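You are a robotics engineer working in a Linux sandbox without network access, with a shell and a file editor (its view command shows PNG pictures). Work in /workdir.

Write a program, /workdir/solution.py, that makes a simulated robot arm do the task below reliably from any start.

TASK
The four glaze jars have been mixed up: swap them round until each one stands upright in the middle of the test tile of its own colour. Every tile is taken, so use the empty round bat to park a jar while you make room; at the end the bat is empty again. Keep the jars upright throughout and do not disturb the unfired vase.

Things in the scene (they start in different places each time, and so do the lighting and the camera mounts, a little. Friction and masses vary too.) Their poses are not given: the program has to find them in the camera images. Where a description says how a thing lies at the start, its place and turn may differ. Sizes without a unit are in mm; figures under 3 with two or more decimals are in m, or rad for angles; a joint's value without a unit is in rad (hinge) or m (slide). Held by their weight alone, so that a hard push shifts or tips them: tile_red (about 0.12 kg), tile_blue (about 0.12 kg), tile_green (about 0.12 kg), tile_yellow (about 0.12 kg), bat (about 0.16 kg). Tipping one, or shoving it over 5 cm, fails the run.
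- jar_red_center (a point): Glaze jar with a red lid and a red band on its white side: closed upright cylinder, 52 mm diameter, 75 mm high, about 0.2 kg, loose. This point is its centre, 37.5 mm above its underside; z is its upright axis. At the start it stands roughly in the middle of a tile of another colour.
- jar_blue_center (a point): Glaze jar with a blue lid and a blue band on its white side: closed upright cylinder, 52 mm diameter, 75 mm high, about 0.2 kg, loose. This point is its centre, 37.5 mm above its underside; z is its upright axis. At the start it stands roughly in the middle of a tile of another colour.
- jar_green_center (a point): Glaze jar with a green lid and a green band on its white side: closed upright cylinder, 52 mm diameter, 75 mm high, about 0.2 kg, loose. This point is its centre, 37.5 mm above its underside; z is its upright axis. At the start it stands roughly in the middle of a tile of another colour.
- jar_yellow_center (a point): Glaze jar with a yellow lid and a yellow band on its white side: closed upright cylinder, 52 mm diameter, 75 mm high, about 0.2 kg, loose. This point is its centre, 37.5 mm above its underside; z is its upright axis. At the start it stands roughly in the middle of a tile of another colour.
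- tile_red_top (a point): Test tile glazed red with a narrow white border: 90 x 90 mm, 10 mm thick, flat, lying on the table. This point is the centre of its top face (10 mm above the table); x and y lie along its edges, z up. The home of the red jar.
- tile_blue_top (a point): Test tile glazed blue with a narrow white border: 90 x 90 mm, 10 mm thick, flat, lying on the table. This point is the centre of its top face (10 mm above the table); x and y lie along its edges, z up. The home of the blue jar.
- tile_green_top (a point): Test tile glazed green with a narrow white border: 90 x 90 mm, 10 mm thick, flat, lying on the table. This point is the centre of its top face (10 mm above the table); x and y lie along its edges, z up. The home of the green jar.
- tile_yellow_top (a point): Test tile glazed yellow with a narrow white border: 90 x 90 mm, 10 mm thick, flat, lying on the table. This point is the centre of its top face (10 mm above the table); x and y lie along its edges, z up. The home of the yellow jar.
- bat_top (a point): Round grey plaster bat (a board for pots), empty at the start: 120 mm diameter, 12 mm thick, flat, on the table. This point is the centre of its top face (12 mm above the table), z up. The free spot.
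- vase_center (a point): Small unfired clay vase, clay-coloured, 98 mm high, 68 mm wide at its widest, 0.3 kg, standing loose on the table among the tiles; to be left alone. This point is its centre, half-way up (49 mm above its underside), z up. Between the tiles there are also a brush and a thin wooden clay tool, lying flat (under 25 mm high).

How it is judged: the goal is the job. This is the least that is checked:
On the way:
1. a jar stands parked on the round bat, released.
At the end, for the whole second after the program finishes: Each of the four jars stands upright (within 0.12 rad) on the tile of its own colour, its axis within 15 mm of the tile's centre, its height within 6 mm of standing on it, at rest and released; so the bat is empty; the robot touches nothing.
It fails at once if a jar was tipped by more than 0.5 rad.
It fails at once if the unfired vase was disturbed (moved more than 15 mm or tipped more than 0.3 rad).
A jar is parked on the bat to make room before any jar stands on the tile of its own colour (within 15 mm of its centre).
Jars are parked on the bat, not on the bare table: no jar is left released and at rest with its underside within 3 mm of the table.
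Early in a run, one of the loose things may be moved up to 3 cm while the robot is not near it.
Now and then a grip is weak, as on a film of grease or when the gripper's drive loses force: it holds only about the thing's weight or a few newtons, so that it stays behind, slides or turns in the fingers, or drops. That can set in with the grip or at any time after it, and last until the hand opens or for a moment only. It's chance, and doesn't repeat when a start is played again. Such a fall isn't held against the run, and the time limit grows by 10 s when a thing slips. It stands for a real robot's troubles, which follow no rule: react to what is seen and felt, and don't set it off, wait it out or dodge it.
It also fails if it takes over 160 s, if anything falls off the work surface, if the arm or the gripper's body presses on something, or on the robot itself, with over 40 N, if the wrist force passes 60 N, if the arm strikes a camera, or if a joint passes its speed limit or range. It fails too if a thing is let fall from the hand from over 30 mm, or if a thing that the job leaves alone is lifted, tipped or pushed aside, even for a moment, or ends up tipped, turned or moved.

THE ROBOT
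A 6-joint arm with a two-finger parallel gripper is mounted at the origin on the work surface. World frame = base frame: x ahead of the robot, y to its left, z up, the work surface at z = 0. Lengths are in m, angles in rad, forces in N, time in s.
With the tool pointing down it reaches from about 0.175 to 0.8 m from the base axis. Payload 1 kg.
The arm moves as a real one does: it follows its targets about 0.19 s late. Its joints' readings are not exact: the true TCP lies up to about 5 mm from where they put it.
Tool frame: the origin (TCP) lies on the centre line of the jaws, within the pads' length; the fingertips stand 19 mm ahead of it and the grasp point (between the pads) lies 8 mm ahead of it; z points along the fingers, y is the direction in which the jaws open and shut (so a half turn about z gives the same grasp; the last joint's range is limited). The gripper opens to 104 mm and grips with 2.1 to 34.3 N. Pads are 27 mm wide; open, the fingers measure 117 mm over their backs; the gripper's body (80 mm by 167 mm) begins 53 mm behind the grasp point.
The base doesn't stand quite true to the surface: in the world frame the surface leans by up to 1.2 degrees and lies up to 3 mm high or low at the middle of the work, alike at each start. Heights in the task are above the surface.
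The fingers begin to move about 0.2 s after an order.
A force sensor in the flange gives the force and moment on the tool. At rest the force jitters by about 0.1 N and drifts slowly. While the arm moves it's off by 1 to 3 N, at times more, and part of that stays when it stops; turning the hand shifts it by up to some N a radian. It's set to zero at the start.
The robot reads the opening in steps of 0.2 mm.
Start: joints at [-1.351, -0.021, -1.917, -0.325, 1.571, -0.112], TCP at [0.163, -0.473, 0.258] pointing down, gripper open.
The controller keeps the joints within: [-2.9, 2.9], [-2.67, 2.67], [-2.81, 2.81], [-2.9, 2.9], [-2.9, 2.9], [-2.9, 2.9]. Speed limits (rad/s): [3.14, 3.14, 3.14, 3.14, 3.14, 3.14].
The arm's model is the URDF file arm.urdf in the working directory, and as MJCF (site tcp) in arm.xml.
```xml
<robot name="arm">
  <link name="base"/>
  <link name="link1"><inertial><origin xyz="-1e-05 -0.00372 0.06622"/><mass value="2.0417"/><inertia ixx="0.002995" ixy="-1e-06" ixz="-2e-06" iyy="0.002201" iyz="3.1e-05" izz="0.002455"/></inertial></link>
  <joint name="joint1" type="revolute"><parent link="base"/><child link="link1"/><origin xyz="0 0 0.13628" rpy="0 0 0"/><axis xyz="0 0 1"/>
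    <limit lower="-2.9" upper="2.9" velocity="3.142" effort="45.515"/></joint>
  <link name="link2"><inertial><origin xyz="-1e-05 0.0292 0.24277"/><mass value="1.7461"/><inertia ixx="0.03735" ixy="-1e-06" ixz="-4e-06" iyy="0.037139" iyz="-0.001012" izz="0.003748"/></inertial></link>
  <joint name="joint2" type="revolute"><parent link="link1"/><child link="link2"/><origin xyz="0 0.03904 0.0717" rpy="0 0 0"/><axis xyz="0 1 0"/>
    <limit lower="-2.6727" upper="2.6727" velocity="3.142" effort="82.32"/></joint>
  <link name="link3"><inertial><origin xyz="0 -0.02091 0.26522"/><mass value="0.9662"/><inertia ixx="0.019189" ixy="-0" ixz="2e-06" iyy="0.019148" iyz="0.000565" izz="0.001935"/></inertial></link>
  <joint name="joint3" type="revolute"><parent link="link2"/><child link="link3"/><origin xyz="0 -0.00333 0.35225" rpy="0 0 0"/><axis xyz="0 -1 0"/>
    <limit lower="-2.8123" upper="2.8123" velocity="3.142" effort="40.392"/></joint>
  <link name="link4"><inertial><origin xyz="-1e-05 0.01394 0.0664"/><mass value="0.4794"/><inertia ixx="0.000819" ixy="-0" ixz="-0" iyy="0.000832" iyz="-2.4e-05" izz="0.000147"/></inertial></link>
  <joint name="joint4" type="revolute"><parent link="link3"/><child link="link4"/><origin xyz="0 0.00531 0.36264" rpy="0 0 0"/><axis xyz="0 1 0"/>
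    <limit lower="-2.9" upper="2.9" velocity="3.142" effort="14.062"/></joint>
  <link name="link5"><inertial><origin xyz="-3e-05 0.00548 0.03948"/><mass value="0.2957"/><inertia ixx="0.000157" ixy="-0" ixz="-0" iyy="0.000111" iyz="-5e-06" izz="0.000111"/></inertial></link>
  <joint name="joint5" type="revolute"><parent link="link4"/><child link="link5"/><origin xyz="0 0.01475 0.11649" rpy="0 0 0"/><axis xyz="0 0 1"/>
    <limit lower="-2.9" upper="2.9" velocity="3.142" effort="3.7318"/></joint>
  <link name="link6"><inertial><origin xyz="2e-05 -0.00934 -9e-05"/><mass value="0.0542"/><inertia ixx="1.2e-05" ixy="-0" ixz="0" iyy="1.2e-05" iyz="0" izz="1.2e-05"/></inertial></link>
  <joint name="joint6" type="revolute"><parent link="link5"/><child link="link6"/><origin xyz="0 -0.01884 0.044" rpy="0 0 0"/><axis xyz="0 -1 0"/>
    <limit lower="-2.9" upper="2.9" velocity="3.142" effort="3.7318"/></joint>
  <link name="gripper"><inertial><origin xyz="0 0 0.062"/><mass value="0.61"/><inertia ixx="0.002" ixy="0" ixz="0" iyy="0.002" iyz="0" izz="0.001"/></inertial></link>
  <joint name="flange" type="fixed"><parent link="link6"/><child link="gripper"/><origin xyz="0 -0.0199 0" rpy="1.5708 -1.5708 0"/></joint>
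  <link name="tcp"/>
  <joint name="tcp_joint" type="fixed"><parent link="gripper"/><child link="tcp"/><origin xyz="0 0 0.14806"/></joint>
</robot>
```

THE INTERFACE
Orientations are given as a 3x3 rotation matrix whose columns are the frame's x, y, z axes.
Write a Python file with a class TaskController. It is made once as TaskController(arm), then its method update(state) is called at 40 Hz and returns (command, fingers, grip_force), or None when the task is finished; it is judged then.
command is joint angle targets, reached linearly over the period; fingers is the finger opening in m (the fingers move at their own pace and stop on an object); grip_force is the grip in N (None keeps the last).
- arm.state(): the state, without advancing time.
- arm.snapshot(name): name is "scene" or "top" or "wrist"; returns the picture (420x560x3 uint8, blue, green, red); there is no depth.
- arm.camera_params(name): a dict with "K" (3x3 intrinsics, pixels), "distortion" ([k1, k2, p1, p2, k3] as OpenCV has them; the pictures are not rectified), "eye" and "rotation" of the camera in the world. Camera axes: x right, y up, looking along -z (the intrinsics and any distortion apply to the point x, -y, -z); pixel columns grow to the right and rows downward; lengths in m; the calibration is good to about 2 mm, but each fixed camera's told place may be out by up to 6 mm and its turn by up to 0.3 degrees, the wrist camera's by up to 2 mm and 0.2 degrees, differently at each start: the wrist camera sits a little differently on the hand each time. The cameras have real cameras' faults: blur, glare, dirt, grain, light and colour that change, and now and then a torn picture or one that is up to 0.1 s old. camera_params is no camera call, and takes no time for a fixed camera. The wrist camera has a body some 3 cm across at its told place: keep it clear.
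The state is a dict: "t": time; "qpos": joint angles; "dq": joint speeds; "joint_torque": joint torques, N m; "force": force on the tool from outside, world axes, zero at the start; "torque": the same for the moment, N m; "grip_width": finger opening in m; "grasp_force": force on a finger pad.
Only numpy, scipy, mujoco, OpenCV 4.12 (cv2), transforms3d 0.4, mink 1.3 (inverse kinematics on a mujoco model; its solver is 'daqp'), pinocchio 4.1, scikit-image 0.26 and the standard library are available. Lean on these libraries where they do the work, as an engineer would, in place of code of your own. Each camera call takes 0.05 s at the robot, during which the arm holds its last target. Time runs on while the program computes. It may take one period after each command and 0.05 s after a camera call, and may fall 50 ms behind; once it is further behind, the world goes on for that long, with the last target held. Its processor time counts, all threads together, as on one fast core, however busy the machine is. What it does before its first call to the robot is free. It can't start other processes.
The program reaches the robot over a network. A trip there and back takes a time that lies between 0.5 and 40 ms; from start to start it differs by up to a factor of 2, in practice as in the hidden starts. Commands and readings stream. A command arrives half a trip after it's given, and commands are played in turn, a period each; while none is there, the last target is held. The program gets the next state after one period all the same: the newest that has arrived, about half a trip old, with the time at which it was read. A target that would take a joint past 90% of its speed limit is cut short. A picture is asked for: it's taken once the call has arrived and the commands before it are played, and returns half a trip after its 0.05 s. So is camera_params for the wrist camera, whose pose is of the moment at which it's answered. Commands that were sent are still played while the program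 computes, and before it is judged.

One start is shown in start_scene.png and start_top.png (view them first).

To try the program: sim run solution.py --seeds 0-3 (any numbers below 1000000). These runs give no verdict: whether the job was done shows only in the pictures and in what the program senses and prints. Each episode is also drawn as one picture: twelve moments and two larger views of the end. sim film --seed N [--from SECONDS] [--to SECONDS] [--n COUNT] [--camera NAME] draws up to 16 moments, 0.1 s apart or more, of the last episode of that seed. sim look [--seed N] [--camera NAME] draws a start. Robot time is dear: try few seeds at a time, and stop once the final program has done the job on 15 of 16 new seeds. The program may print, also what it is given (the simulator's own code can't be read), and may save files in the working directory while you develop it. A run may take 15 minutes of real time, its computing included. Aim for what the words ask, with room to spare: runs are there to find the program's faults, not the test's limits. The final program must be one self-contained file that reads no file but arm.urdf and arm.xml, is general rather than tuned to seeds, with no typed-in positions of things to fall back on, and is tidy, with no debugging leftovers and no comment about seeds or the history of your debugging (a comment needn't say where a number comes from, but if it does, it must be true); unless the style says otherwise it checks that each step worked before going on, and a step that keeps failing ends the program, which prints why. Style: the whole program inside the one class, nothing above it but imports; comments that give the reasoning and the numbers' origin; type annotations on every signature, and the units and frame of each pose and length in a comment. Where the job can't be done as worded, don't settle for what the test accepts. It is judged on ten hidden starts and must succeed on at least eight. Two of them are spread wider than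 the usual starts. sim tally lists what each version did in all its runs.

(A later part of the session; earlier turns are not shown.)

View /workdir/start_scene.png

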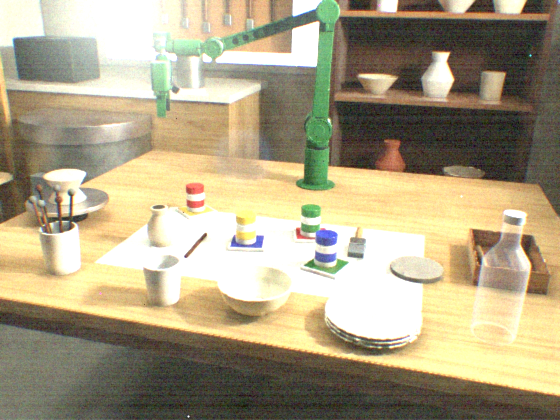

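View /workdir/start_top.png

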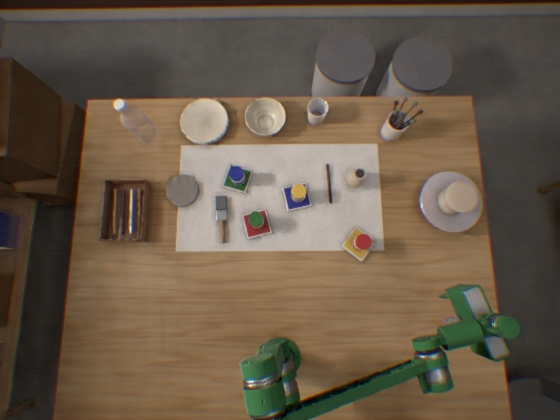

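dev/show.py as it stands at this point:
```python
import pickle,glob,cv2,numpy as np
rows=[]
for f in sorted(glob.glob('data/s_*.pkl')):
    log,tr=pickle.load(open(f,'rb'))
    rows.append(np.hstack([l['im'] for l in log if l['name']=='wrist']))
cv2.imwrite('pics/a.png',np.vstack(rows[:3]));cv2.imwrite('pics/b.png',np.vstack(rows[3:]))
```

```bash
cd /workdir; cat > solution.py <<'E'
from dataclasses import dataclass, field
from itertools import permutations
from pathlib import Path
from typing import Any, Callable, Generator, Optional

import cv2
import mink
import mujoco
import numpy as np
from scipy.ndimage import gaussian_filter1d
from scipy.optimize import least_squares
from scipy.spatial.transform import Rotation
from skimage.feature import peak_local_max
from skimage.graph import route_through_array


class TaskController:
    """Swaps four glaze jars onto the tiles of their own colours, by way of the bat.

    Everything is found with the wrist camera, by fitting known outlines to edges: first from
    high up, then again from close by just before it is used. A jar in the hand and the spot it
    goes to are measured with the same camera, so the errors of its mount and of the joint
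    readings largely cancel. Jars are carried low and round the other things, so that one that
    drops out of a weak grip lands upright and can be picked up again.

    Units are m, rad, N and s, and positions are in the world frame, unless a comment says
    otherwise. The steps are generators that yield one command per control period.
    """

    Command = tuple[np.ndarray, float, float]  # joint targets rad, finger opening m, grip N
    Steps = Generator[Command, None, Any]

    class Failure(Exception):
        """A step has kept failing; the message says which."""

    @dataclass(eq=False)
    class Thing:
        kind: str  # "jar", "tile", "bat" or "vase"
        colour: str = ""
        # Centre of the top face (x, y, z in m) and turn about z (rad, tiles only), world frame.
        pose: np.ndarray = field(default_factory=lambda: np.full(4, np.nan))
        seen_at: float = -np.inf  # s

        def __str__(self) -> str:
            return f"{self.colour} {self.kind}".strip()

    @dataclass
    class View:
        image: np.ndarray  # rectified, white-balanced BGR, 0..1
        hsv: np.ndarray  # hue in degrees, saturation and value 0..1
        projection: np.ndarray  # 3x4, world (m) to pixels
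        eye: np.ndarray  # m, world
        clear: np.ndarray  # 1 where the hand isn't in the way

    PERIOD = 0.025  # s, 40 Hz
    TIME_LIMIT = 160.0  # s, from the task

    # Sizes in m, from the task. HEIGHT is that of the top face over what the thing stands on.
    HEIGHT = {"jar": 0.075, "tile": 0.010, "bat": 0.012, "vase": 0.098}
    RADIUS = {"jar": 0.026, "vase": 0.034}
    # Radius or half side (m) of the outline that is fitted: the lid, the tile's coloured square,
    # the bat, the vase's dark mouth. The square, the mouth and LID_DEPTH are measured in pictures.
    OUTLINE = {"jar": 0.026, "tile": 0.040, "bat": 0.060, "vase": 0.015}
    LID_DEPTH = 0.014
    # Hue and tolerance in degrees, read from pictures. Yellow is tight: the wood's hue is near 32.
    HUES = {"red": (358.0, 16.0), "yellow": (51.0, 12.0), "green": (125.0, 35.0), "blue": (236.0, 30.0)}

    # The hand; lengths in m along the tool's z from the TCP are from the task.
    FINGERTIP = 0.019
    GRASP_POINT = 0.008
    HAND_BODY = -0.045
    # The grasp point goes this far (m) below the lid's top: above the jar's centre, so that it
    # hangs upright in a weak grip, and high enough for the hand's body to clear the vase.
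    GRASP_DEPTH = 0.027
    OPEN = 0.104  # m, all the way: the clearest view
    AJAR = 0.084  # m, 16 mm each side of a jar, and slim between neighbours
    GRIP = 25.0  # N, over ten times a jar's weight

    HOVER = 0.155  # m, TCP over the table: the fingertips clear the vase by 38 mm
    # A carried jar's underside over the table (m): twice the height of the brush, and just enough
    # for a jar that drops to leave the fingers before it lands, so that it isn't dragged over.
    CARRY = 0.052
    CARRY_OVER = 0.135  # m, the same where there's no way round the vase or a jar
    NUDGE = 0.030  # m, how far a thing may be moved behind the robot's back, from the task
    CENTRED = 0.008  # m, about half of the 15 mm that the task allows
    TRIES = 5

    def __init__(self, arm: Any) -> None:
        cv2.setNumThreads(1)
        model = mujoco.MjModel.from_xml_path(str(Path("arm.xml")))
        self.solver = mink.Configuration(model)
        self.gauge = mink.Configuration(model)
        self.tcp_task = mink.FrameTask("tcp", "site", position_cost=1.0, orientation_cost=0.3)
        self.arm = arm
        self.state: dict[str, Any] = {}
        self.aim = np.zeros(5)  # commanded TCP: x, y, z (m, world), yaw and outward pitch (rad)
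        self.fingers = self.OPEN
        self.jars = {colour: self.Thing("jar", colour) for colour in self.HUES}
        self.tiles = {colour: self.Thing("tile", colour) for colour in self.HUES}
        self.bat = self.Thing("bat")
        self.vase = self.Thing("vase")
        self.surface = np.zeros(3)  # the table is z = surface . (x, y, 1), m, world
        self.steps = self._job()

    def update(self, state: dict[str, Any]) -> Optional[Command]:
        self.state = state
        try:
            return next(self.steps, None)
        except self.Failure as failure:
            self._say(f"giving up: {failure}")
            return None

    def _say(self, text: str) -> None:
        print(f"{self.state['t']:6.1f} s  {text}")

    # ------------------------------------------------------------------ the job

    def _job(self) -> Steps:
        self.solver.update(np.array(self.state["qpos"]))
        tcp = self._tcp()
        self.aim = np.array([*tcp[:3, 3], np.arctan2(tcp[1, 0], tcp[0, 0]), 0.0])
        standing_on = yield from self._survey()

        while misplaced := [jar for jar, spot in standing_on.items() if spot is not self.tiles[jar.colour]]:
            ready = [jar for jar in misplaced if self.tiles[jar.colour] not in standing_on.values()]
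            if ready:
                jar, spot = ready[0], self.tiles[ready[0].colour]
            else:
                # Any jar opens its cycle; the one nearest the bat makes the two extra trips shortest.
                jar, spot = min(misplaced, key=lambda each: self._apart(each, self.bat)), self.bat
            yield from self._transfer(jar, spot)
            standing_on[jar] = spot

        # Each jar was checked when it was put down. Look again at the earlier ones, as long as
        # there is time to put one right (about 25 s).
        unchecked = sorted(self.jars.values(), key=lambda each: each is jar)[:-1]
        while unchecked and self.state["t"] < self.TIME_LIMIT - 30.0:
            jar = min(unchecked, key=lambda each: np.linalg.norm(each.pose[:2] - self.aim[:2]))
            unchecked.remove(jar)
            if not (yield from self._stands_on(jar, self.tiles[jar.colour])):
                yield from self._transfer(jar, self.tiles[jar.colour])
        self._say("done: every jar stands on its own tile")

    def _survey(self) -> Steps:
        """Finds every thing from high up. Returns the tile that each jar stands on."""
        # TCP x, y, z (m, world), chosen to cover the reach ahead of the robot. Three viewpoints
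        # give heights by parallax and put each thing behind a different part of the lens.
        sweeps = (
            ((0.34, -0.20, 0.48), (0.42, 0.0, 0.48), (0.34, 0.20, 0.48)),
            ((0.46, 0.26, 0.42), (0.28, 0.0, 0.42), (0.46, -0.26, 0.42)),
            ((0.30, -0.28, 0.45), (0.48, 0.0, 0.45), (0.30, 0.28, 0.45)),
        )
        for sweep in sweeps:
            views = []
            for position in sweep:
                # Pitched by the camera's own 0.3 rad, so that the camera looks straight down.
                yield from self._glide([np.array([*position, 0.0, 0.3])], speed=0.5)
                yield from self._settle()
                views.append(self._picture())
            try:
                standing_on = self._find_all(views)
            except self.Failure as failure:
                self._say(f"survey: {failure}")
                continue
            self._say(", ".join(f"{jar} on {tile}" for jar, tile in standing_on.items()))
            return standing_on
        raise self.Failure("three surveys didn't find all the things")

    def _transfer(self, jar: Thing, spot: Thing) -> Steps:
        """Stands the jar in the middle of the spot, starting over from wherever a slip leaves it."""
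        self._say(f"{jar} to {spot}")
        yield from self._check_way(jar, spot)
        for _ in range(self.TRIES):
            yield from self._look_at(jar)
            placed = (
                (yield from self._pick(jar))
                and (yield from self._carry(jar, spot))
                and (yield from self._put_down(jar, spot))
            )
            if not placed:
                yield from self._find_lost(jar)
            elif (yield from self._stands_on(jar, spot)):
                return
        raise self.Failure(f"the {jar} isn't on the {spot} after {self.TRIES} tries")

    def _check_way(self, jar: Thing, spot: Thing) -> Steps:
        """Looks again at whatever would be in the jar's way had it been nudged."""
        route = self._route(jar, jar.pose[:2], spot.pose[:2])
        for other in self._obstacles(jar):
            stale = self.state["t"] - other.seen_at > 3.0
            if stale and self._gap(route, other).min() < self.NUDGE + 0.015:
                yield from self._look_at(other)

    def _pick(self, jar: Thing) -> Steps:
        """Grips the jar and lifts it. Returns whether it is held well."""
        yaw = self._best_yaw(jar, jar.pose[:2])
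        self.fingers = self.AJAR
        grasp = np.array([*jar.pose[:2], jar.pose[2] - self.GRASP_DEPTH + self.GRASP_POINT, yaw, 0.0])
        yield from self._glide([self._at_height(grasp, self.aim[2])], speed=0.2)
        # 15 N is well over the sensor's error in motion and well under the 40 N limit.
        before = self.state["force"][2]
        unhindered = lambda: self.state["force"][2] - before < 15.0
        if not ((yield from self._glide([grasp], 0.15, unhindered)) and (yield from self._settle(unhindered))):
            self._say(f"the hand met something on the way down to the {jar}")
            return False

        yield from self._set_fingers(0.0)
        if not self._holding():
            self._say(f"the fingers missed the {jar}")
            return False
        lift = max(self._table(grasp) + self.CARRY - (jar.pose[2] - self.HEIGHT["jar"]), 0.02)
        yield from self._glide([self._at_height(grasp, grasp[2] + lift)], 0.1, self._holding)
        yield from self._settle()
        offset = yield from self._measure_hold(jar)
        if offset is None:
            self._say(f"the {jar} stayed behind")
            return False
        # A jar that sags in the fingers won't last the trip: set it back and grip afresh.
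        sag = self.GRASP_DEPTH - self.GRASP_POINT - offset[2]
        if sag > 0.008:
            self._say(f"the {jar} has slid {1000 * sag:.0f} mm in the fingers")
            yield from self._lower(grasp[2] + sag)
            return False
        return True

    def _carry(self, jar: Thing, spot: Thing) -> Steps:
        """Takes the held jar to above the spot. Returns whether it is still held."""
        route = self._route(jar, self.aim[:2], spot.pose[:2])
        # Under 10 mm of air is no way through; a neighbour at either end is allowed for.
        blocked = any(
            (gap := self._gap(route, other)).min() < min(0.010, gap[0] - 0.003, gap[-1] - 0.003)
            for other in self._obstacles(jar)
        )
        underside = self.CARRY_OVER if blocked else self.CARRY
        hang = self.HEIGHT["jar"] - self.GRASP_DEPTH + self.GRASP_POINT  # m, underside to TCP
        yaws = np.linspace(self.aim[3], self._best_yaw(jar, spot.pose[:2]), len(route))
        path = [np.array([*xy, self._table(xy) + underside + hang, yaw, 0.0]) for xy, yaw in zip(route, yaws)]
        if blocked:
            yield from self._glide(path[:1], 0.15, self._holding)
        # A jar that lands at about 0.5 m/s or more has the energy to topple; stay well under that.
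        yield from self._glide(path, 0.2, self._holding)
        if not self._holding():
            self._say(f"the {jar} dropped on the way")
        return self._holding()

    def _put_down(self, jar: Thing, spot: Thing) -> Steps:
        """Centres the held jar over the spot, lowers it and lets go. Returns whether it got that far."""
        yield from self._settle()
        offset = yield from self._measure_hold(jar)
        if offset is not None and not (yield from self._measure(spot, self.NUDGE + 0.015)):
            self._say(f"the {spot} is hard to see past the jar; going by the last sight of it")
        if offset is not None:
            target = spot.pose[:3] + [0.0, 0.0, self.HEIGHT["jar"]] - offset
            yield from self._glide([np.array([*target[:2], *self.aim[2:]])], 0.1, self._holding)
            yield from self._lower(target[2])
        if not self._holding():
            self._say(f"the {jar} dropped over the {spot}")
            return False
        jar.pose[:3] = self._tcp()[:3, 3] + offset
        yield from self._let_go()
        return True

    def _lower(self, touchdown: float) -> Steps:
        """Lowers the held jar until it is felt to stand; touchdown is the TCP's expected z (m, world)."""
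        margin = 0.007  # m, beyond the error of the measured heights
        approach = self._at_height(self.aim, min(touchdown + margin, self.aim[2]))
        before = self.state["force"][2]
        # A jar that has slid lands early; 8 N stands out from the sensor's error in motion.
        in_air = lambda: self._holding() and self.state["force"][2] - before < 8.0
        if (yield from self._glide([approach], 0.1, in_air)) and (yield from self._settle(in_air)):
            # The sensor's offset changes with every move, so take it anew and then creep. At 3 N
            # the support has taken the jar's 2 N of weight.
            before = self.state["force"][2]
            in_air = lambda: self._holding() and self.state["force"][2] - before < 3.0
            if (yield from self._glide([self._at_height(approach, touchdown - margin)], 0.014, in_air)):
                yield from self._settle(in_air)
        # The targets run ahead of the arm: take back what it hasn't yet moved, so it doesn't press on.
        self.aim[2] = self._tcp()[2, 3]

    def _let_go(self) -> Steps:
        """Opens the hand and withdraws it straight up."""
        yield from self._set_fingers(self.AJAR)
        yield from self._glide([self._at_height(self.aim, max(self.aim[2], self._table(self.aim) + self.HOVER))], 0.2)

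    def _find_lost(self, jar: Thing) -> Steps:
        """After a failed grip: clears the hand and finds where the jar now stands."""
        jar.pose[:2] = self._tcp()[:2, 3]
        self.aim[:2] = jar.pose[:2]
        jar.pose[2] = self._table(jar.pose) + self.HEIGHT["jar"] + self.HEIGHT["tile"] / 2
        yield from self._let_go()
        yield from self._look_at(jar, reach=0.10)

    def _stands_on(self, jar: Thing, spot: Thing) -> Steps:
        """Returns whether the jar is seen to stand in the middle of the spot."""
        yield from self._look_at(jar)
        if spot.kind == "tile":
            yield from self._measure(spot, self.NUDGE + 0.015)
        off = self._apart(jar, spot)
        high = jar.pose[2] - self.HEIGHT["jar"] - spot.pose[2]
        self._say(f"the {jar} is {1000 * off:.1f} mm from the middle of the {spot}, {1000 * high:+.1f} mm in height")
        # The bat is wide and only a parking place: 20 mm off leaves the jar well inside its rim.
        return off < (self.CENTRED if spot.kind == "tile" else 0.020)

    # ------------------------------------------------------------------ keeping clear

    def _table(self, point: np.ndarray) -> float:
        """The table's z (m, world) under a point (m, world)."""
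        return float(self.surface @ [point[0], point[1], 1.0])

    @staticmethod
    def _apart(one: Thing, other: Thing) -> float:
        """Level distance between two things' centres, m."""
        return float(np.linalg.norm(one.pose[:2] - other.pose[:2]))

    def _obstacles(self, thing: Optional[Thing]) -> list[Thing]:
        """The tall things whose places are known, other than the given one."""
        tall = (self.vase, *self.jars.values())
        return [other for other in tall if other is not thing and np.isfinite(other.pose[0])]

    def _gap(self, points: np.ndarray, other: Thing) -> np.ndarray:
        """The air (m) between a tall thing and a jar at each of the points (x, y in m, world)."""
        return np.linalg.norm(points - other.pose[:2], axis=-1) - self.RADIUS[other.kind] - self.RADIUS["jar"]

    def _route(self, jar: Thing, start: np.ndarray, end: np.ndarray) -> np.ndarray:
        """A smooth way for the jar round the tall things; all points are x, y in m, world."""
        cell = 0.005  # m
        spots = np.array([start, end] + [thing.pose[:2] for thing in (self.bat, *self.tiles.values())])
        # Clutter stands beyond and beside the work, so only the robot's side is open for detours.
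        low = spots.min(axis=0) - [0.12, 0.02]
        high = spots.max(axis=0) + 0.02
        grid = np.stack(np.meshgrid(*map(np.arange, low, high, (cell, cell)), indexing="ij"), axis=-1)
        cost = 1.0 + 100.0 * (np.linalg.norm(grid, axis=-1) < 0.24)  # the reach ends at 0.175 m
        for other in self._obstacles(jar):
            # Steep enough to keep more than a nudge away wherever there is room for that.
            cost += 200.0 * np.exp(-self._gap(grid, other) / 0.010)
        for other in (self.bat, *self.tiles.values()):
            # A jar that drops on the edge of a tile or the bat may topple: rather pass beside them.
            if min(np.linalg.norm(other.pose[:2] - point) for point in (start, end)) > 0.04:
                cost += np.linalg.norm(grid - other.pose[:2], axis=-1) < 0.085
        first, last = (np.round((point - low) / cell).astype(int) for point in (start, end))
        cells, _ = route_through_array(cost, first, last)
        route = np.vstack([start, low + cell * np.array(cells)[1:-1], end])
        # Mirroring the route about its ends keeps them in place under the smoothing.
        padded = np.pad(route, ((16, 16), (0, 0)), mode="reflect", reflect_type="odd")
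        return gaussian_filter1d(padded, 4.0, axis=0)[16:-16]

    def _best_yaw(self, thing: Thing, point: np.ndarray) -> float:
        """The hand's yaw (rad) that keeps it clearest of the neighbours of a point (x, y in m, world)."""
        turns = np.linspace(-1.6, 1.6, 33)
        yaws = np.arctan2(point[1], point[0]) + turns
        jaws = np.column_stack([np.sin(yaws), -np.cos(yaws)])
        cost = 0.01 * turns**2  # with nothing near, the camera faces away from the base
        for other in self._obstacles(thing):
            to_other = other.pose[:2] - point
            along = np.clip(jaws @ to_other, -0.07, 0.07)  # m, the length of the hand with its fingers
            gap = np.linalg.norm(to_other - along[:, None] * jaws, axis=1) - self.RADIUS[other.kind]
            cost += np.exp(-gap / 0.015)
        return float(yaws[np.argmin(cost)])

    # ------------------------------------------------------------------ moving

    def _tcp(self) -> np.ndarray:
        """The TCP's pose by the joint readings: 4x4, m, world."""
        self.gauge.update(np.array(self.state["qpos"]))
        return self.gauge.get_transform_frame_to_world("tcp", "site").as_matrix()

    @staticmethod
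    def _at_height(aim: np.ndarray, z: float) -> np.ndarray:
        """The same aim at another z (m, world)."""
        return np.array([aim[0], aim[1], z, aim[3], aim[4]])

    def _command(self) -> Command:
        """The joint targets for the present aim, with the fingers' orders."""
        rotation = Rotation.from_euler("ZYX", [self.aim[3], -self.aim[4], np.pi]).as_matrix()
        self.tcp_task.set_target(mink.SE3.from_rotation_and_translation(mink.SO3.from_matrix(rotation), self.aim[:3]))
        for _ in range(2):  # the aim moves little in a period, so two Newton steps converge
            velocity = mink.solve_ik(self.solver, [self.tcp_task], self.PERIOD, "daqp", damping=1e-5)
            self.solver.integrate_inplace(velocity, self.PERIOD)
        return self.solver.q.copy(), self.fingers, self.GRIP

    def _glide(self, aims: list[np.ndarray], speed: float, may_go_on: Callable[[], bool] = lambda: True) -> Steps:
        """Moves through the aims at up to speed (m/s). Returns False if it was stopped on the way."""
        path = np.vstack([self.aim, *aims])
        legs = np.diff(path, axis=0)
        turn_rate = 1.3  # rad/s, well under the joints' limit even with the base turning too
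        times = np.maximum(np.linalg.norm(legs[:, :3], axis=1) / speed, np.abs(legs[:, 3:]).max(axis=1) / turn_rate)
        clock = np.concatenate([[0.0], np.cumsum(times + 1e-9)])
        # Even progress, smoothed over a ramp long enough for accelerations of about 1 m/s^2.
        cruise = np.ones(int(np.ceil(clock[-1] / self.PERIOD)))
        ramp = np.hanning(int(min(2.0 * speed, 0.7) / self.PERIOD) + 4)[1:-1]
        progress = np.cumsum(np.convolve(cruise, ramp))
        for moment in progress * clock[-1] / progress[-1]:
            if not may_go_on():
                return False
            self.aim = np.array([np.interp(moment, clock, column) for column in path.T])
            yield self._command()
        return True

    def _settle(self, may_go_on: Callable[[], bool] = lambda: True) -> Steps:
        """Waits for the arm to come to rest. Returns False if the wait was cut short."""
        still = 0
        for tick in range(40):
            if not may_go_on():
                return False
            yield self._command()
            still = still + 1 if np.abs(self.state["dq"]).max() < 0.015 else 0
            # The arm runs 0.19 s (8 periods) late, and a picture may be 0.1 s (4 periods) old.
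            if tick >= 8 and still >= 4:
                break
        return True

    def _set_fingers(self, opening: float) -> Steps:
        """Orders an opening (m) and waits until the fingers have stopped, there or on a jar."""
        self.fingers = opening
        widths = []
        for _ in range(80):
            yield self._command()
            widths.append(self.state["grip_width"])
            # They start 0.2 s late, and are read in steps of 0.2 mm.
            if len(widths) > 16 and np.ptp(widths[-5:]) < 0.0005:
                break
        if opening > 0.0 and widths[-1] < opening - 0.010:
            raise self.Failure("the fingers don't open")

    def _holding(self) -> bool:
        """Whether the closed fingers stand a jar's width apart, to within 6 mm."""
        return abs(self.state["grip_width"] - 2 * self.RADIUS["jar"]) < 0.006

    # ------------------------------------------------------------------ looking

    def _look_at(self, thing: Thing, reach: float = NUDGE + 0.015) -> Steps:
        """Hovers over a tall thing and measures it, searching within reach (m) of its last place."""
        # Back, left, up (m, along the hand's heading): other viewpoints get round dirt and glare.
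        for attempt, (back, left, up) in enumerate(((0, 0, 0), (0.04, 0.05, 0.04), (0.02, -0.05, 0.10))):
            yaw = self._best_yaw(thing, thing.pose[:2])
            shift = Rotation.from_euler("z", yaw).apply([-back, left, self._table(thing.pose) + self.HOVER + up])
            aim = np.array([*(thing.pose[:2] + shift[:2]), shift[2], yaw, 0.0])
            there = np.linalg.norm(aim[:3] - self.aim[:3]) < 0.015
            if there and self.state["t"] - thing.seen_at < 1.0:
                return
            if not there:
                self.fingers = self.OPEN
                yield from self._glide([aim], speed=0.4)
            yield from self._settle()
            if (yield from self._measure(thing, reach + 0.02 * attempt)):
                return
            self._say(f"no clear sight of the {thing} from here")
        raise self.Failure(f"the {thing} isn't to be seen standing upright near where it was")

    def _measure(self, thing: Thing, reach: float) -> Steps:
        """Updates the thing's pose once two pictures agree on it. Returns whether they did."""
        poses: list[np.ndarray] = []
        for _ in range(4):
            view = self._picture()
            pose = self._locate([view], thing, poses[-1] if poses else thing.pose, 0.010 if poses else reach)
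            yield self._command()
            if pose is None:
                continue
            # A torn or stale picture is a one-off, so it doesn't agree with the next.
            if agreeing := [other for other in poses if np.linalg.norm(other[:3] - pose[:3]) < 0.003]:
                thing.pose = (agreeing[-1] + pose) / 2
                thing.seen_at = self.state["t"]
                return True
            poses.append(pose)
        return False

    def _measure_hold(self, jar: Thing) -> Steps:
        """Returns the held jar's lid relative to the TCP (m, world axes), or None if the hand is empty."""
        if self._holding():
            tcp = self._tcp()[:3, 3]
            jar.pose[:3] = tcp + [0.0, 0.0, self.GRASP_DEPTH - self.GRASP_POINT]
            if not (yield from self._measure(jar, 0.02)):
                self._say(f"the {jar} is hard to see in the hand; taking it to sit as it was gripped")
            if self._holding():
                return jar.pose[:3] - tcp
        return None

    def _picture(self) -> View:
        """Takes a wrist picture; the arm must be at rest."""
        raw = self.arm.snapshot("wrist")
        camera = self.arm.camera_params("wrist")
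        intrinsics, eye = np.array(camera["K"]), np.array(camera["eye"])
        image = cv2.undistort(raw, intrinsics, np.array(camera["distortion"])).astype(np.float32) / 255.0
        image = cv2.GaussianBlur(image, (0, 0), 0.7) + 0.004
        to_camera = np.diag([1.0, -1.0, -1.0]) @ np.array(camera["rotation"]).T
        projection = intrinsics @ np.column_stack([to_camera, -to_camera @ eye])

        # The light's colour is that of the pale, nearly grey pixels: the sheet and the white glaze.
        sample = image[::4, ::4].reshape(-1, 3)
        top, bottom = sample.max(axis=1), sample.min(axis=1)
        pale = sample[(bottom > 0.72 * top) & (top > np.median(top) * 0.8)]
        if len(pale) > 200:
            light = np.median(pale, axis=0)
            image *= light.min() / light
        view = self.View(image, cv2.cvtColor(image, cv2.COLOR_BGR2HSV), projection, eye, np.ones(raw.shape[:2], np.uint8))

        # The hand is green like a jar, so it is masked. Corners in m, tool frame: the body and the
        # pads' width are from the task, the fingers' taper is matched to pictures.
        tcp, half = self._tcp(), self.state["grip_width"] / 2
        parts = [[(x, y, z) for x in (-0.04, 0.04) for y in (-0.084, 0.084) for z in (self.HAND_BODY, -0.07)]]
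        for side in (-1, 1):
            tip = [(x, side * y, self.FINGERTIP) for x in (-0.014, 0.014) for y in (half, half + 0.006)]
            root = [(x, side * y, self.HAND_BODY) for x in (-0.02, 0.02) for y in (half, half + 0.02)]
            slide = [(x, side * y, z) for x in (-0.02, 0.026) for y in (half, half + 0.04) for z in (self.HAND_BODY, -0.034)]
            parts += [tip + root, slide]
        for corners in parts:
            self._mask(view.clear, self._project(view, np.array(corners) @ tcp[:3, :3].T + tcp[:3, 3]))
        view.clear = cv2.erode(view.clear, np.ones((9, 9), np.uint8), borderValue=0)
        return view

    # ------------------------------------------------------------------ reading pictures

    @staticmethod
    def _project(view: View, points: np.ndarray) -> np.ndarray:
        """Pixels (column, row) of points (m, world)."""
        rays = points @ view.projection[:, :3].T + view.projection[:, 3]
        return rays[..., :2] / np.maximum(rays[..., 2:], 0.005)

    @staticmethod
    def _sample(image: np.ndarray, pixels: np.ndarray) -> np.ndarray:
        """The image's values at a 2-D array of pixels; 0 outside it."""
        return cv2.remap(image, pixels.astype(np.float32), None, cv2.INTER_LINEAR)

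    @staticmethod
    def _mask(clear: np.ndarray, pixels: np.ndarray) -> None:
        """Marks the convex hull of the pixels as hidden."""
        cv2.fillConvexPoly(clear, cv2.convexHull(np.clip(pixels, -4000, 4000).astype(np.int32)), 0)

    def _unhidden(self, view: View, thing: Thing) -> np.ndarray:
        """1 where neither the hand nor, for a flat thing, a tall one is in the way."""
        clear = view.clear.copy()
        if thing.kind in ("tile", "bat"):
            angles = np.linspace(0.0, 2 * np.pi, 24, endpoint=False)
            ring = np.column_stack([np.cos(angles), np.sin(angles), np.zeros(24)])
            for other in self._obstacles(None):
                top = other.pose[:3] + (self.RADIUS[other.kind] + 0.002) * ring
                self._mask(clear, self._project(view, np.vstack([top, top - [0.0, 0.0, self.HEIGHT[other.kind]]])))
        return clear.astype(np.float32)

    def _likeness(self, view: View, thing: Thing) -> np.ndarray:
        """An image that is higher inside the thing's outline than just outside, by about 0.5."""
        hue, saturation, value = cv2.split(view.hsv)
        if thing.colour:
            centre, tolerance = self.HUES[thing.colour]
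            away = np.abs(hue - centre)
            return saturation * np.exp(-((np.minimum(away, 360.0 - away) / tolerance) ** 2))
        if thing.kind == "vase":  # a dark mouth in a pale rim
            return -0.5 * np.log(value)
        return -np.log(value) - 1.5 * saturation  # the bat: darker than the sheet, greyer than wood

    def _outline(self, thing: Thing, pose: np.ndarray, eye: np.ndarray) -> tuple[np.ndarray, np.ndarray]:
        """64 points (m, world) round the thing's outline as seen from eye, and their outward normals."""
        size = self.OUTLINE[thing.kind]
        angles = pose[3] + np.linspace(0.0, 2 * np.pi, 64, endpoint=False)
        if thing.kind == "tile":
            angles = np.repeat(angles[::16], 16)
        normals = np.column_stack([np.cos(angles), np.sin(angles), np.zeros(64)])
        points = pose[:3] + size * normals
        if thing.kind == "tile":
            along = np.tile(np.linspace(-0.88, 0.88, 16), 4)  # stops short of the blurred corners
            points += size * along[:, None] * np.cross([0.0, 0.0, 1.0], normals)
        if thing.kind == "jar":  # where the lid's side faces the camera, the colour ends at its foot
            points[((eye - points) * normals).sum(axis=1) > 0.0, 2] -= self.LID_DEPTH
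        return points, normals

    def _candidates(
        self, views: list[View], images: list[tuple[np.ndarray, np.ndarray]], thing: Thing, guess: np.ndarray, reach: float
    ) -> list[np.ndarray]:
        """The likeliest poses (m, rad, world) within reach (m) of the guess, by template matching."""
        cell, band = 0.002, 0.004  # m: the map's resolution, and how far either side of the outline it is read
        rim = int((1.42 * self.OUTLINE[thing.kind] + 0.02) / cell)
        half = int(reach / cell) + rim
        corner = guess[:2] - half * cell
        to_world = np.array([[0, cell, corner[0]], [cell, 0, corner[1]], [0, 0, guess[2]], [0, 0, 1]])
        maps = [
            [cv2.warpPerspective(image, view.projection @ to_world, (2 * half + 1,) * 2, flags=cv2.INTER_LINEAR | cv2.WARP_INVERSE_MAP)
             for image in (likeness * clear, clear)]
            for view, (likeness, clear) in zip(views, images)
        ]
        # A tile seen for the first time may lie at any turn.
        yaws = [guess[3]] if np.isfinite(guess[3]) else np.arange(10) * np.pi / 20
        found = []
        for yaw in yaws:
            sums = np.zeros((2, 2, 2 * half + 1, 2 * half + 1), np.float32)  # inside/outside, likeness/weight
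            for view, layers in zip(views, maps):
                # Over a wide area the direction of view varies, so the template is the one from above.
                eye = view.eye if reach < 0.2 else np.array([*guess[:2], view.eye[2]])
                points, normals = self._outline(thing, np.array([*guess[:3], yaw]), eye)
                points = eye + (points - eye) * (eye[2] - guess[2]) / (eye[2] - points[:, 2:])
                for side, shift in enumerate((-band, band)):
                    cells = np.round((points + shift * normals - guess[:3])[:, :2] / cell).astype(int)
                    kernel = np.zeros((2 * rim + 1,) * 2, np.float32)
                    np.add.at(kernel, tuple(np.clip(cells + rim, 0, 2 * rim).T), 1 / 64)
                    sums[side] += [cv2.filter2D(layer, -1, kernel, borderType=cv2.BORDER_CONSTANT) for layer in layers]
            means = sums[:, 0] / np.maximum(sums[:, 1], 1e-3)
            weight = sums[:, 1].min(axis=0) / len(views)
            score = (means[0] - means[1]) * np.sqrt(np.maximum(weight, 0.0)) * (weight > 0.25)
            for peak in peak_local_max(score, min_distance=4, num_peaks=6, exclude_border=rim):
                found.append((score[tuple(peak)], np.array([*(corner + cell * peak), guess[2], yaw])))
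        found.sort(key=lambda item: -item[0])
        return [pose for score, pose in found[:6] if score > 0.5 * found[0][0]]

    def _edges(
        self, view: View, likeness: np.ndarray, clear: np.ndarray, thing: Thing, pose: np.ndarray, span: float
    ) -> tuple[np.ndarray, np.ndarray, np.ndarray, np.ndarray]:
        """Seeks the edge within span (m) across each outline point. Returns the edges' pixels, the
        outline's normals in the picture, which points are in sight and which of those have an edge."""
        points, normals = self._outline(thing, pose, view.eye)
        pixels = self._project(view, points)
        tangents = self._project(view, points + span * np.cross(normals, [0.0, 0.0, 1.0])) - pixels
        length = np.linalg.norm(tangents, axis=1, keepdims=True) + 1e-9
        across = np.column_stack([tangents[:, 1], -tangents[:, 0]]) / length
        extent = min(np.median(length), 30.0) + 2.5  # pixels
        lines = pixels[:, None] + np.arange(-extent, extent, 0.25)[None, :, None] * across[:, None]
        slope = lambda image: gaussian_filter1d(self._sample(image, lines), 2.5, axis=1, order=1, mode="nearest") / 0.25
        # Likeness tells the right edge from others; the plain gradient says exactly where it lies.
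        fall = np.maximum(-slope(likeness), 0.0)
        best = np.argmax(fall * np.linalg.norm(slope(view.image), axis=2) ** 2, axis=1)
        rows = np.arange(len(points))
        in_sight = self._sample(clear, lines).min(axis=1) > 0.99
        return lines[rows, best], across, in_sight, in_sight & (fall[rows, best] > 0.025)  # above the grain

    def _fit(
        self, views: list[View], images: list[tuple[np.ndarray, np.ndarray]], thing: Thing, start: np.ndarray
    ) -> tuple[np.ndarray, float]:
        """Fits the outline to the edges. Returns the pose (m, rad, world) and the share of the
        outline in sight that has an edge on it."""
        pose = start
        for span in (0.005, 0.003, 0.0015):
            edges = [self._edges(view, *image, thing, pose, span) for view, image in zip(views, images)]

            def misfit(trial: np.ndarray) -> np.ndarray:
                """Pixels between outline and edges, then weak pulls to the starting height and turn."""
                parts = [
                    ((self._project(view, self._outline(thing, trial, view.eye)[0]) - pixels) * across).sum(axis=1)[has_edge]
                    for view, (pixels, across, _, has_edge) in zip(views, edges)
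                ]
                turn = (trial[3] - start[3]) * (1.0 if thing.kind == "tile" else 1000.0)
                return np.concatenate([*parts, [(trial[2] - start[2]) / 0.02, turn]])

            if sum(has_edge.sum() for *_, has_edge in edges) < 16:
                return pose, 0.0
            result = least_squares(misfit, pose, loss="cauchy", x_scale=[0.001, 0.001, 0.003, 0.03], ftol=1e-3, max_nfev=10)
            pose = result.x
        # At least 40% of the outline has to be in sight for a full score.
        in_sight = max(sum(sight.sum() for _, _, sight, _ in edges), 0.4 * 64 * len(views))
        return pose, float((np.abs(result.fun[:-2]) < 1.3).sum() / in_sight)

    def _locate(self, views: list[View], thing: Thing, guess: np.ndarray, reach: float) -> Optional[np.ndarray]:
        """The thing's pose (m, rad, world) within reach (m) of the guess, or None if it isn't seen."""
        images = [(self._likeness(view, thing), self._unhidden(view, thing)) for view in views]
        best, best_share = None, 0.5
        for candidate in self._candidates(views, images, thing, guess, reach):
            pose, share = self._fit(views, images, thing, candidate)
            # The table's lean and the joints' errors come to 15 mm or so; a held jar can slide 35 mm.
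            plausible = -(0.04 if self._holding() and thing.kind == "jar" else 0.025) < pose[2] - guess[2] < 0.025
            if plausible and share > best_share:
                best, best_share = pose, share
            if best_share > 0.8:
                break
        return best

    def _find_all(self, views: list[View]) -> dict[Thing, Thing]:
        """Locates every thing in the survey's pictures. Returns the tile that each jar stands on."""

        def find(thing: TaskController.Thing, guess: list[float], reach: float) -> None:
            pose = self._locate(views, thing, np.array(guess), reach)
            if pose is None:
                raise self.Failure(f"the {thing} wasn't found")
            thing.pose, thing.seen_at = pose, self.state["t"]

        # The search area (m, world) is a square round the middle of the reach ahead of the robot.
        middle, reach = (0.45, 0.0), 0.42
        for jar in self.jars.values():
            find(jar, [*middle, self.HEIGHT["tile"] + self.HEIGHT["jar"], 0.0], reach)
        for thing in (self.vase, self.bat):
            find(thing, [*middle, self.HEIGHT[thing.kind], 0.0], reach)

        # Each jar has one tile under it: take the pairing that shows the most colour round their feet.
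        steps = np.linspace(-0.04, 0.04, 21)
        patch = np.stack(np.meshgrid(steps, steps, [-self.HEIGHT["jar"]]), axis=-1)[:, :, 0]
        shown = {(jar, tile): 0.0 for jar in self.jars.values() for tile in self.tiles.values()}
        for view in views:
            for tile in self.tiles.values():
                image = self._likeness(view, tile) * self._unhidden(view, tile)
                for jar in self.jars.values():
                    shown[jar, tile] += self._sample(image, self._project(view, jar.pose[:3] + patch)).sum()
        pairings = (dict(zip(self.jars.values(), order)) for order in permutations(self.tiles.values()))
        standing_on = max(pairings, key=lambda pairing: sum(shown[pair] for pair in pairing.items()))
        for jar, tile in standing_on.items():
            find(tile, [*jar.pose[:2], jar.pose[2] - self.HEIGHT["jar"], np.nan], self.NUDGE + 0.015)

        # A plane through the tiles' and the vase's feet, held towards level in case they stand in a row.
        feet = np.array([[*thing.pose[:2], 1.0, thing.pose[2] - self.HEIGHT[thing.kind]] for thing in (self.vase, *self.tiles.values())])
        feet = np.vstack([feet, 0.05 * np.eye(2, 4)])
        self.surface = np.linalg.lstsq(feet[:, :3], feet[:, 3], rcond=None)[0]
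        return standing_on
E
cat > dev/off.py <<'E'
import sys,pickle,glob,cv2,numpy as np,time
sys.path.insert(0,'.')
from solution import TaskController as TC
np.set_printoptions(precision=4,suppress=True,linewidth=150)
class Arm:
    def snapshot(s,n): return s.l['im']
    def camera_params(s,n): return s.l['cp']
class D(TC):
    verbose=True
    def _fit(s,views,images,thing,start):
        p,sh=super()._fit(views,images,thing,start)
        if s.verbose: print('   ',thing,start,p,round(sh,2))
        return p,sh
def view(c,l):
    c.arm.l=l; c.state=l['st']; return c._picture()
def draw(c,v,things):
    im=np.clip(v.image*255/np.percentile(v.image,98),0,255).astype(np.uint8).copy()
    cs,_=cv2.findContours(v.clear,cv2.RETR_LIST,cv2.CHAIN_APPROX_NONE); cv2.drawContours(im,cs,-1,(255,0,255),1)
    for t in things:
        if np.isfinite(t.pose[0]):
            for p in c._project(v,c._outline(t,t.pose,v.eye)[0])[::2]:
                if abs(p).max()<2000: cv2.circle(im,tuple(np.round(p).astype(int)),1,(255,255,0),-1)
    return im
def allthings(c): return [*c.jars.values(),*c.tiles.values(),c.bat,c.vase]
if __name__=='__main__':
    rows=[]
    for f in sorted(glob.glob('data/s_*.pkl')):
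        log,tr=pickle.load(open(f,'rb')); c=D(Arm()); t0=time.time()
        vs=[view(c,l) for l in log if l['name']=='wrist']; t1=time.time()
        try: print({str(a):str(b) for a,b in c._find_all(vs).items()},c.surface,t1-t0,time.time()-t1)
        except TC.Failure as e: print('FAIL',e)
        rows.append(np.hstack([draw(c,v,allthings(c)) for v in vs]))
    cv2.imwrite('pics/a.png',np.vstack(rows[:4]))
E
python3 dev/off.py
```

View /workdir/pics/a.png

```text
    red jar [ 0.614 -0.274  0.085  0.   ] [ 0.6191 -0.2793  0.0767  0.    ] 0.84
    yellow jar [0.404 0.34  0.085 0.   ] [ 0.4035  0.3456  0.0762 -0.    ] 0.7
    green jar [ 0.396 -0.3    0.085  0.   ] [ 0.3953 -0.3041  0.0761  0.    ] 0.83
    blue jar [0.622 0.29  0.085 0.   ] [0.6211 0.2898 0.0857 0.    ] 0.84
    vase [ 0.662 -0.036  0.098  0.   ] [ 0.6633 -0.0356  0.097  -0.    ] 0.75
    bat [ 0.522 -0.036  0.012  0.   ] [ 0.5203 -0.0303  0.0245 -0.    ] 0.47
    bat [0.616 0.19  0.012 0.   ] [0.6192 0.1858 0.0165 0.    ] 0.15
    bat [0.502 0.04  0.012 0.   ] [ 0.505   0.0382  0.0214 -0.    ] 0.14
    bat [0.402 0.334 0.012 0.   ] [0.3997 0.3381 0.004  0.    ] 0.36
    bat [0.412 0.24  0.012 0.   ] [0.4139 0.2364 0.0213 0.    ] 0.18
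    bat [0.584 0.108 0.012 0.   ] [0.5849 0.109  0.0014 0.    ] 0.17
FAIL the bat wasn't found
    red jar [0.548 0.162 0.085 0.   ] [ 0.5502  0.1625  0.0819 -0.    ] 0.71
    yellow jar [ 0.422 -0.014  0.085  0.   ] [ 0.4219 -0.0142  0.0819  0.    ] 0.71
    green jar [ 0.446 -0.298  0.085  0.   ] [ 0.4457 -0.3029  0.0756  0.    ] 0.83
    blue jar [0.394 0.238 0.085 0.   ] [ 0.3953  0.2387  0.0831 -0.    ] 0.73
    vase [ 0.512 -0.204  0.098  0.   ] [ 0.5131 -0.2059  0.0955  0.    ] 0.86
    bat [ 0.714 -0.082  0.012  0.   ] [ 0.711  -0.0805  0.0202  0.    ] 0.35
    bat [0.41  0.14  0.012 0.   ] [0.4111 0.1367 0.0168 0.    ] 0.19
    bat [0.562 0.096 0.012 0.   ] [ 0.5692  0.0963  0.0106 -0.    ] 0.24
    bat [0.528 0.092 0.012 0.   ] [ 0.528   0.0924  0.0108 -0.    ] 0.17
    bat [ 0.572 -0.036  0.012  0.   ] [ 0.5657 -0.0335  0.0252  0.    ] 0.11
    bat [ 0.48  -0.304  0.012  0.   ] [ 0.4754 -0.3051  0.0087 -0.    ] 0.24
FAIL the bat wasn't found
    red jar [ 0.694 -0.082  0.085  0.   ] [ 0.704  -0.086   0.0738 -0.    ] 0.64
    yellow jar [ 0.536 -0.178  0.085  0.   ] [ 0.539  -0.1815  0.0767 -0.    ] 0.76
    green jar [0.536 0.294 0.085 0.   ] [0.5377 0.2966 0.0806 0.    ] 0.72
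    blue jar [0.428 0.154 0.085 0.   ] [0.4281 0.1547 0.0841 0.    ] 0.68
    vase [ 0.428 -0.262  0.098  0.   ] [ 0.427  -0.2644  0.0941  0.    ] 1.0
    bat [0.386 0.066 0.012 0.   ] [ 0.3867  0.0643  0.0118 -0.    ] 0.24
    bat [ 0.436 -0.012  0.012  0.   ] [ 0.4359 -0.0088  0.0214 -0.    ] 0.33
    bat [0.332 0.194 0.012 0.   ] [ 0.3307  0.1931  0.0074 -0.    ] 0.22
    bat [0.518 0.2   0.012 0.   ] [ 0.5217  0.1964  0.0171 -0.    ] 0.19
    bat [0.52  0.13  0.012 0.   ] [0.514  0.1281 0.0121 0.    ] 0.19
    bat [0.404 0.056 0.012 0.   ] [0.4107 0.0553 0.007  0.    ] 0.16
FAIL the bat wasn't found
    red jar [0.656 0.266 0.085 0.   ] [0.6567 0.2661 0.0858 0.    ] 0.92
    yellow jar [0.458 0.222 0.085 0.   ] [ 0.4597  0.2232  0.0841 -0.    ] 0.7
    green jar [ 0.4   -0.252  0.085  0.   ] [ 0.3998 -0.2557  0.0778  0.    ] 0.78
    blue jar [0.524 0.012 0.085 0.   ] [ 0.5239  0.0121  0.0837 -0.    ] 0.79
    vase [ 0.682 -0.23   0.098  0.   ] [ 0.6835 -0.2306  0.0965 -0.    ] 0.83
    bat [0.692 0.264 0.012 0.   ] [0.6825 0.2675 0.0144 0.    ] 0.22
    bat [0.518 0.14  0.012 0.   ] [0.5198 0.1413 0.0035 0.    ] 0.26
    bat [0.412 0.066 0.012 0.   ] [0.4134 0.0681 0.0281 0.    ] 0.2
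    bat [0.686 0.174 0.012 0.   ] [0.691  0.1722 0.0139 0.    ] 0.22
    bat [0.672 0.172 0.012 0.   ] [0.6726 0.1688 0.0167 0.    ] 0.14
    bat [0.558 0.256 0.012 0.   ] [ 0.5651  0.2579 -0.0047  0.    ] 0.15
FAIL the bat wasn't found
    red jar [0.53  0.168 0.085 0.   ] [0.5314 0.1686 0.0845 0.    ] 0.67
    yellow jar [0.506 0.318 0.085 0.   ] [ 0.5082  0.3232  0.0797 -0.    ] 0.69
    green jar [ 0.494 -0.14   0.085  0.   ] [ 0.4948 -0.1425  0.0795  0.    ] 0.65
    blue jar [0.608 0.006 0.085 0.   ] [ 0.6111  0.0071  0.0814 -0.    ] 0.7
    vase [ 0.444 -0.03   0.098  0.   ] [ 0.4436 -0.0313  0.0988 -0.    ] 0.83
    bat [ 0.622 -0.252  0.012  0.   ] [ 0.6243 -0.2558  0.0061 -0.    ] 0.46
    bat [ 0.576 -0.08   0.012  0.   ] [ 0.5754 -0.0817  0.0281  0.    ] 0.24
    bat [ 0.638 -0.256  0.012  0.   ] [ 0.6236 -0.2494  0.0468  0.    ] 0.36
    bat [0.406 0.002 0.012 0.   ] [0.4106 0.002  0.0148 0.    ] 0.24
    bat [0.384 0.006 0.012 0.   ] [0.3869 0.0079 0.0226 0.    ] 0.19
    bat [0.506 0.32  0.012 0.   ] [ 0.5088  0.3206  0.0086 -0.    ] 0.29
FAIL the bat wasn't found
```

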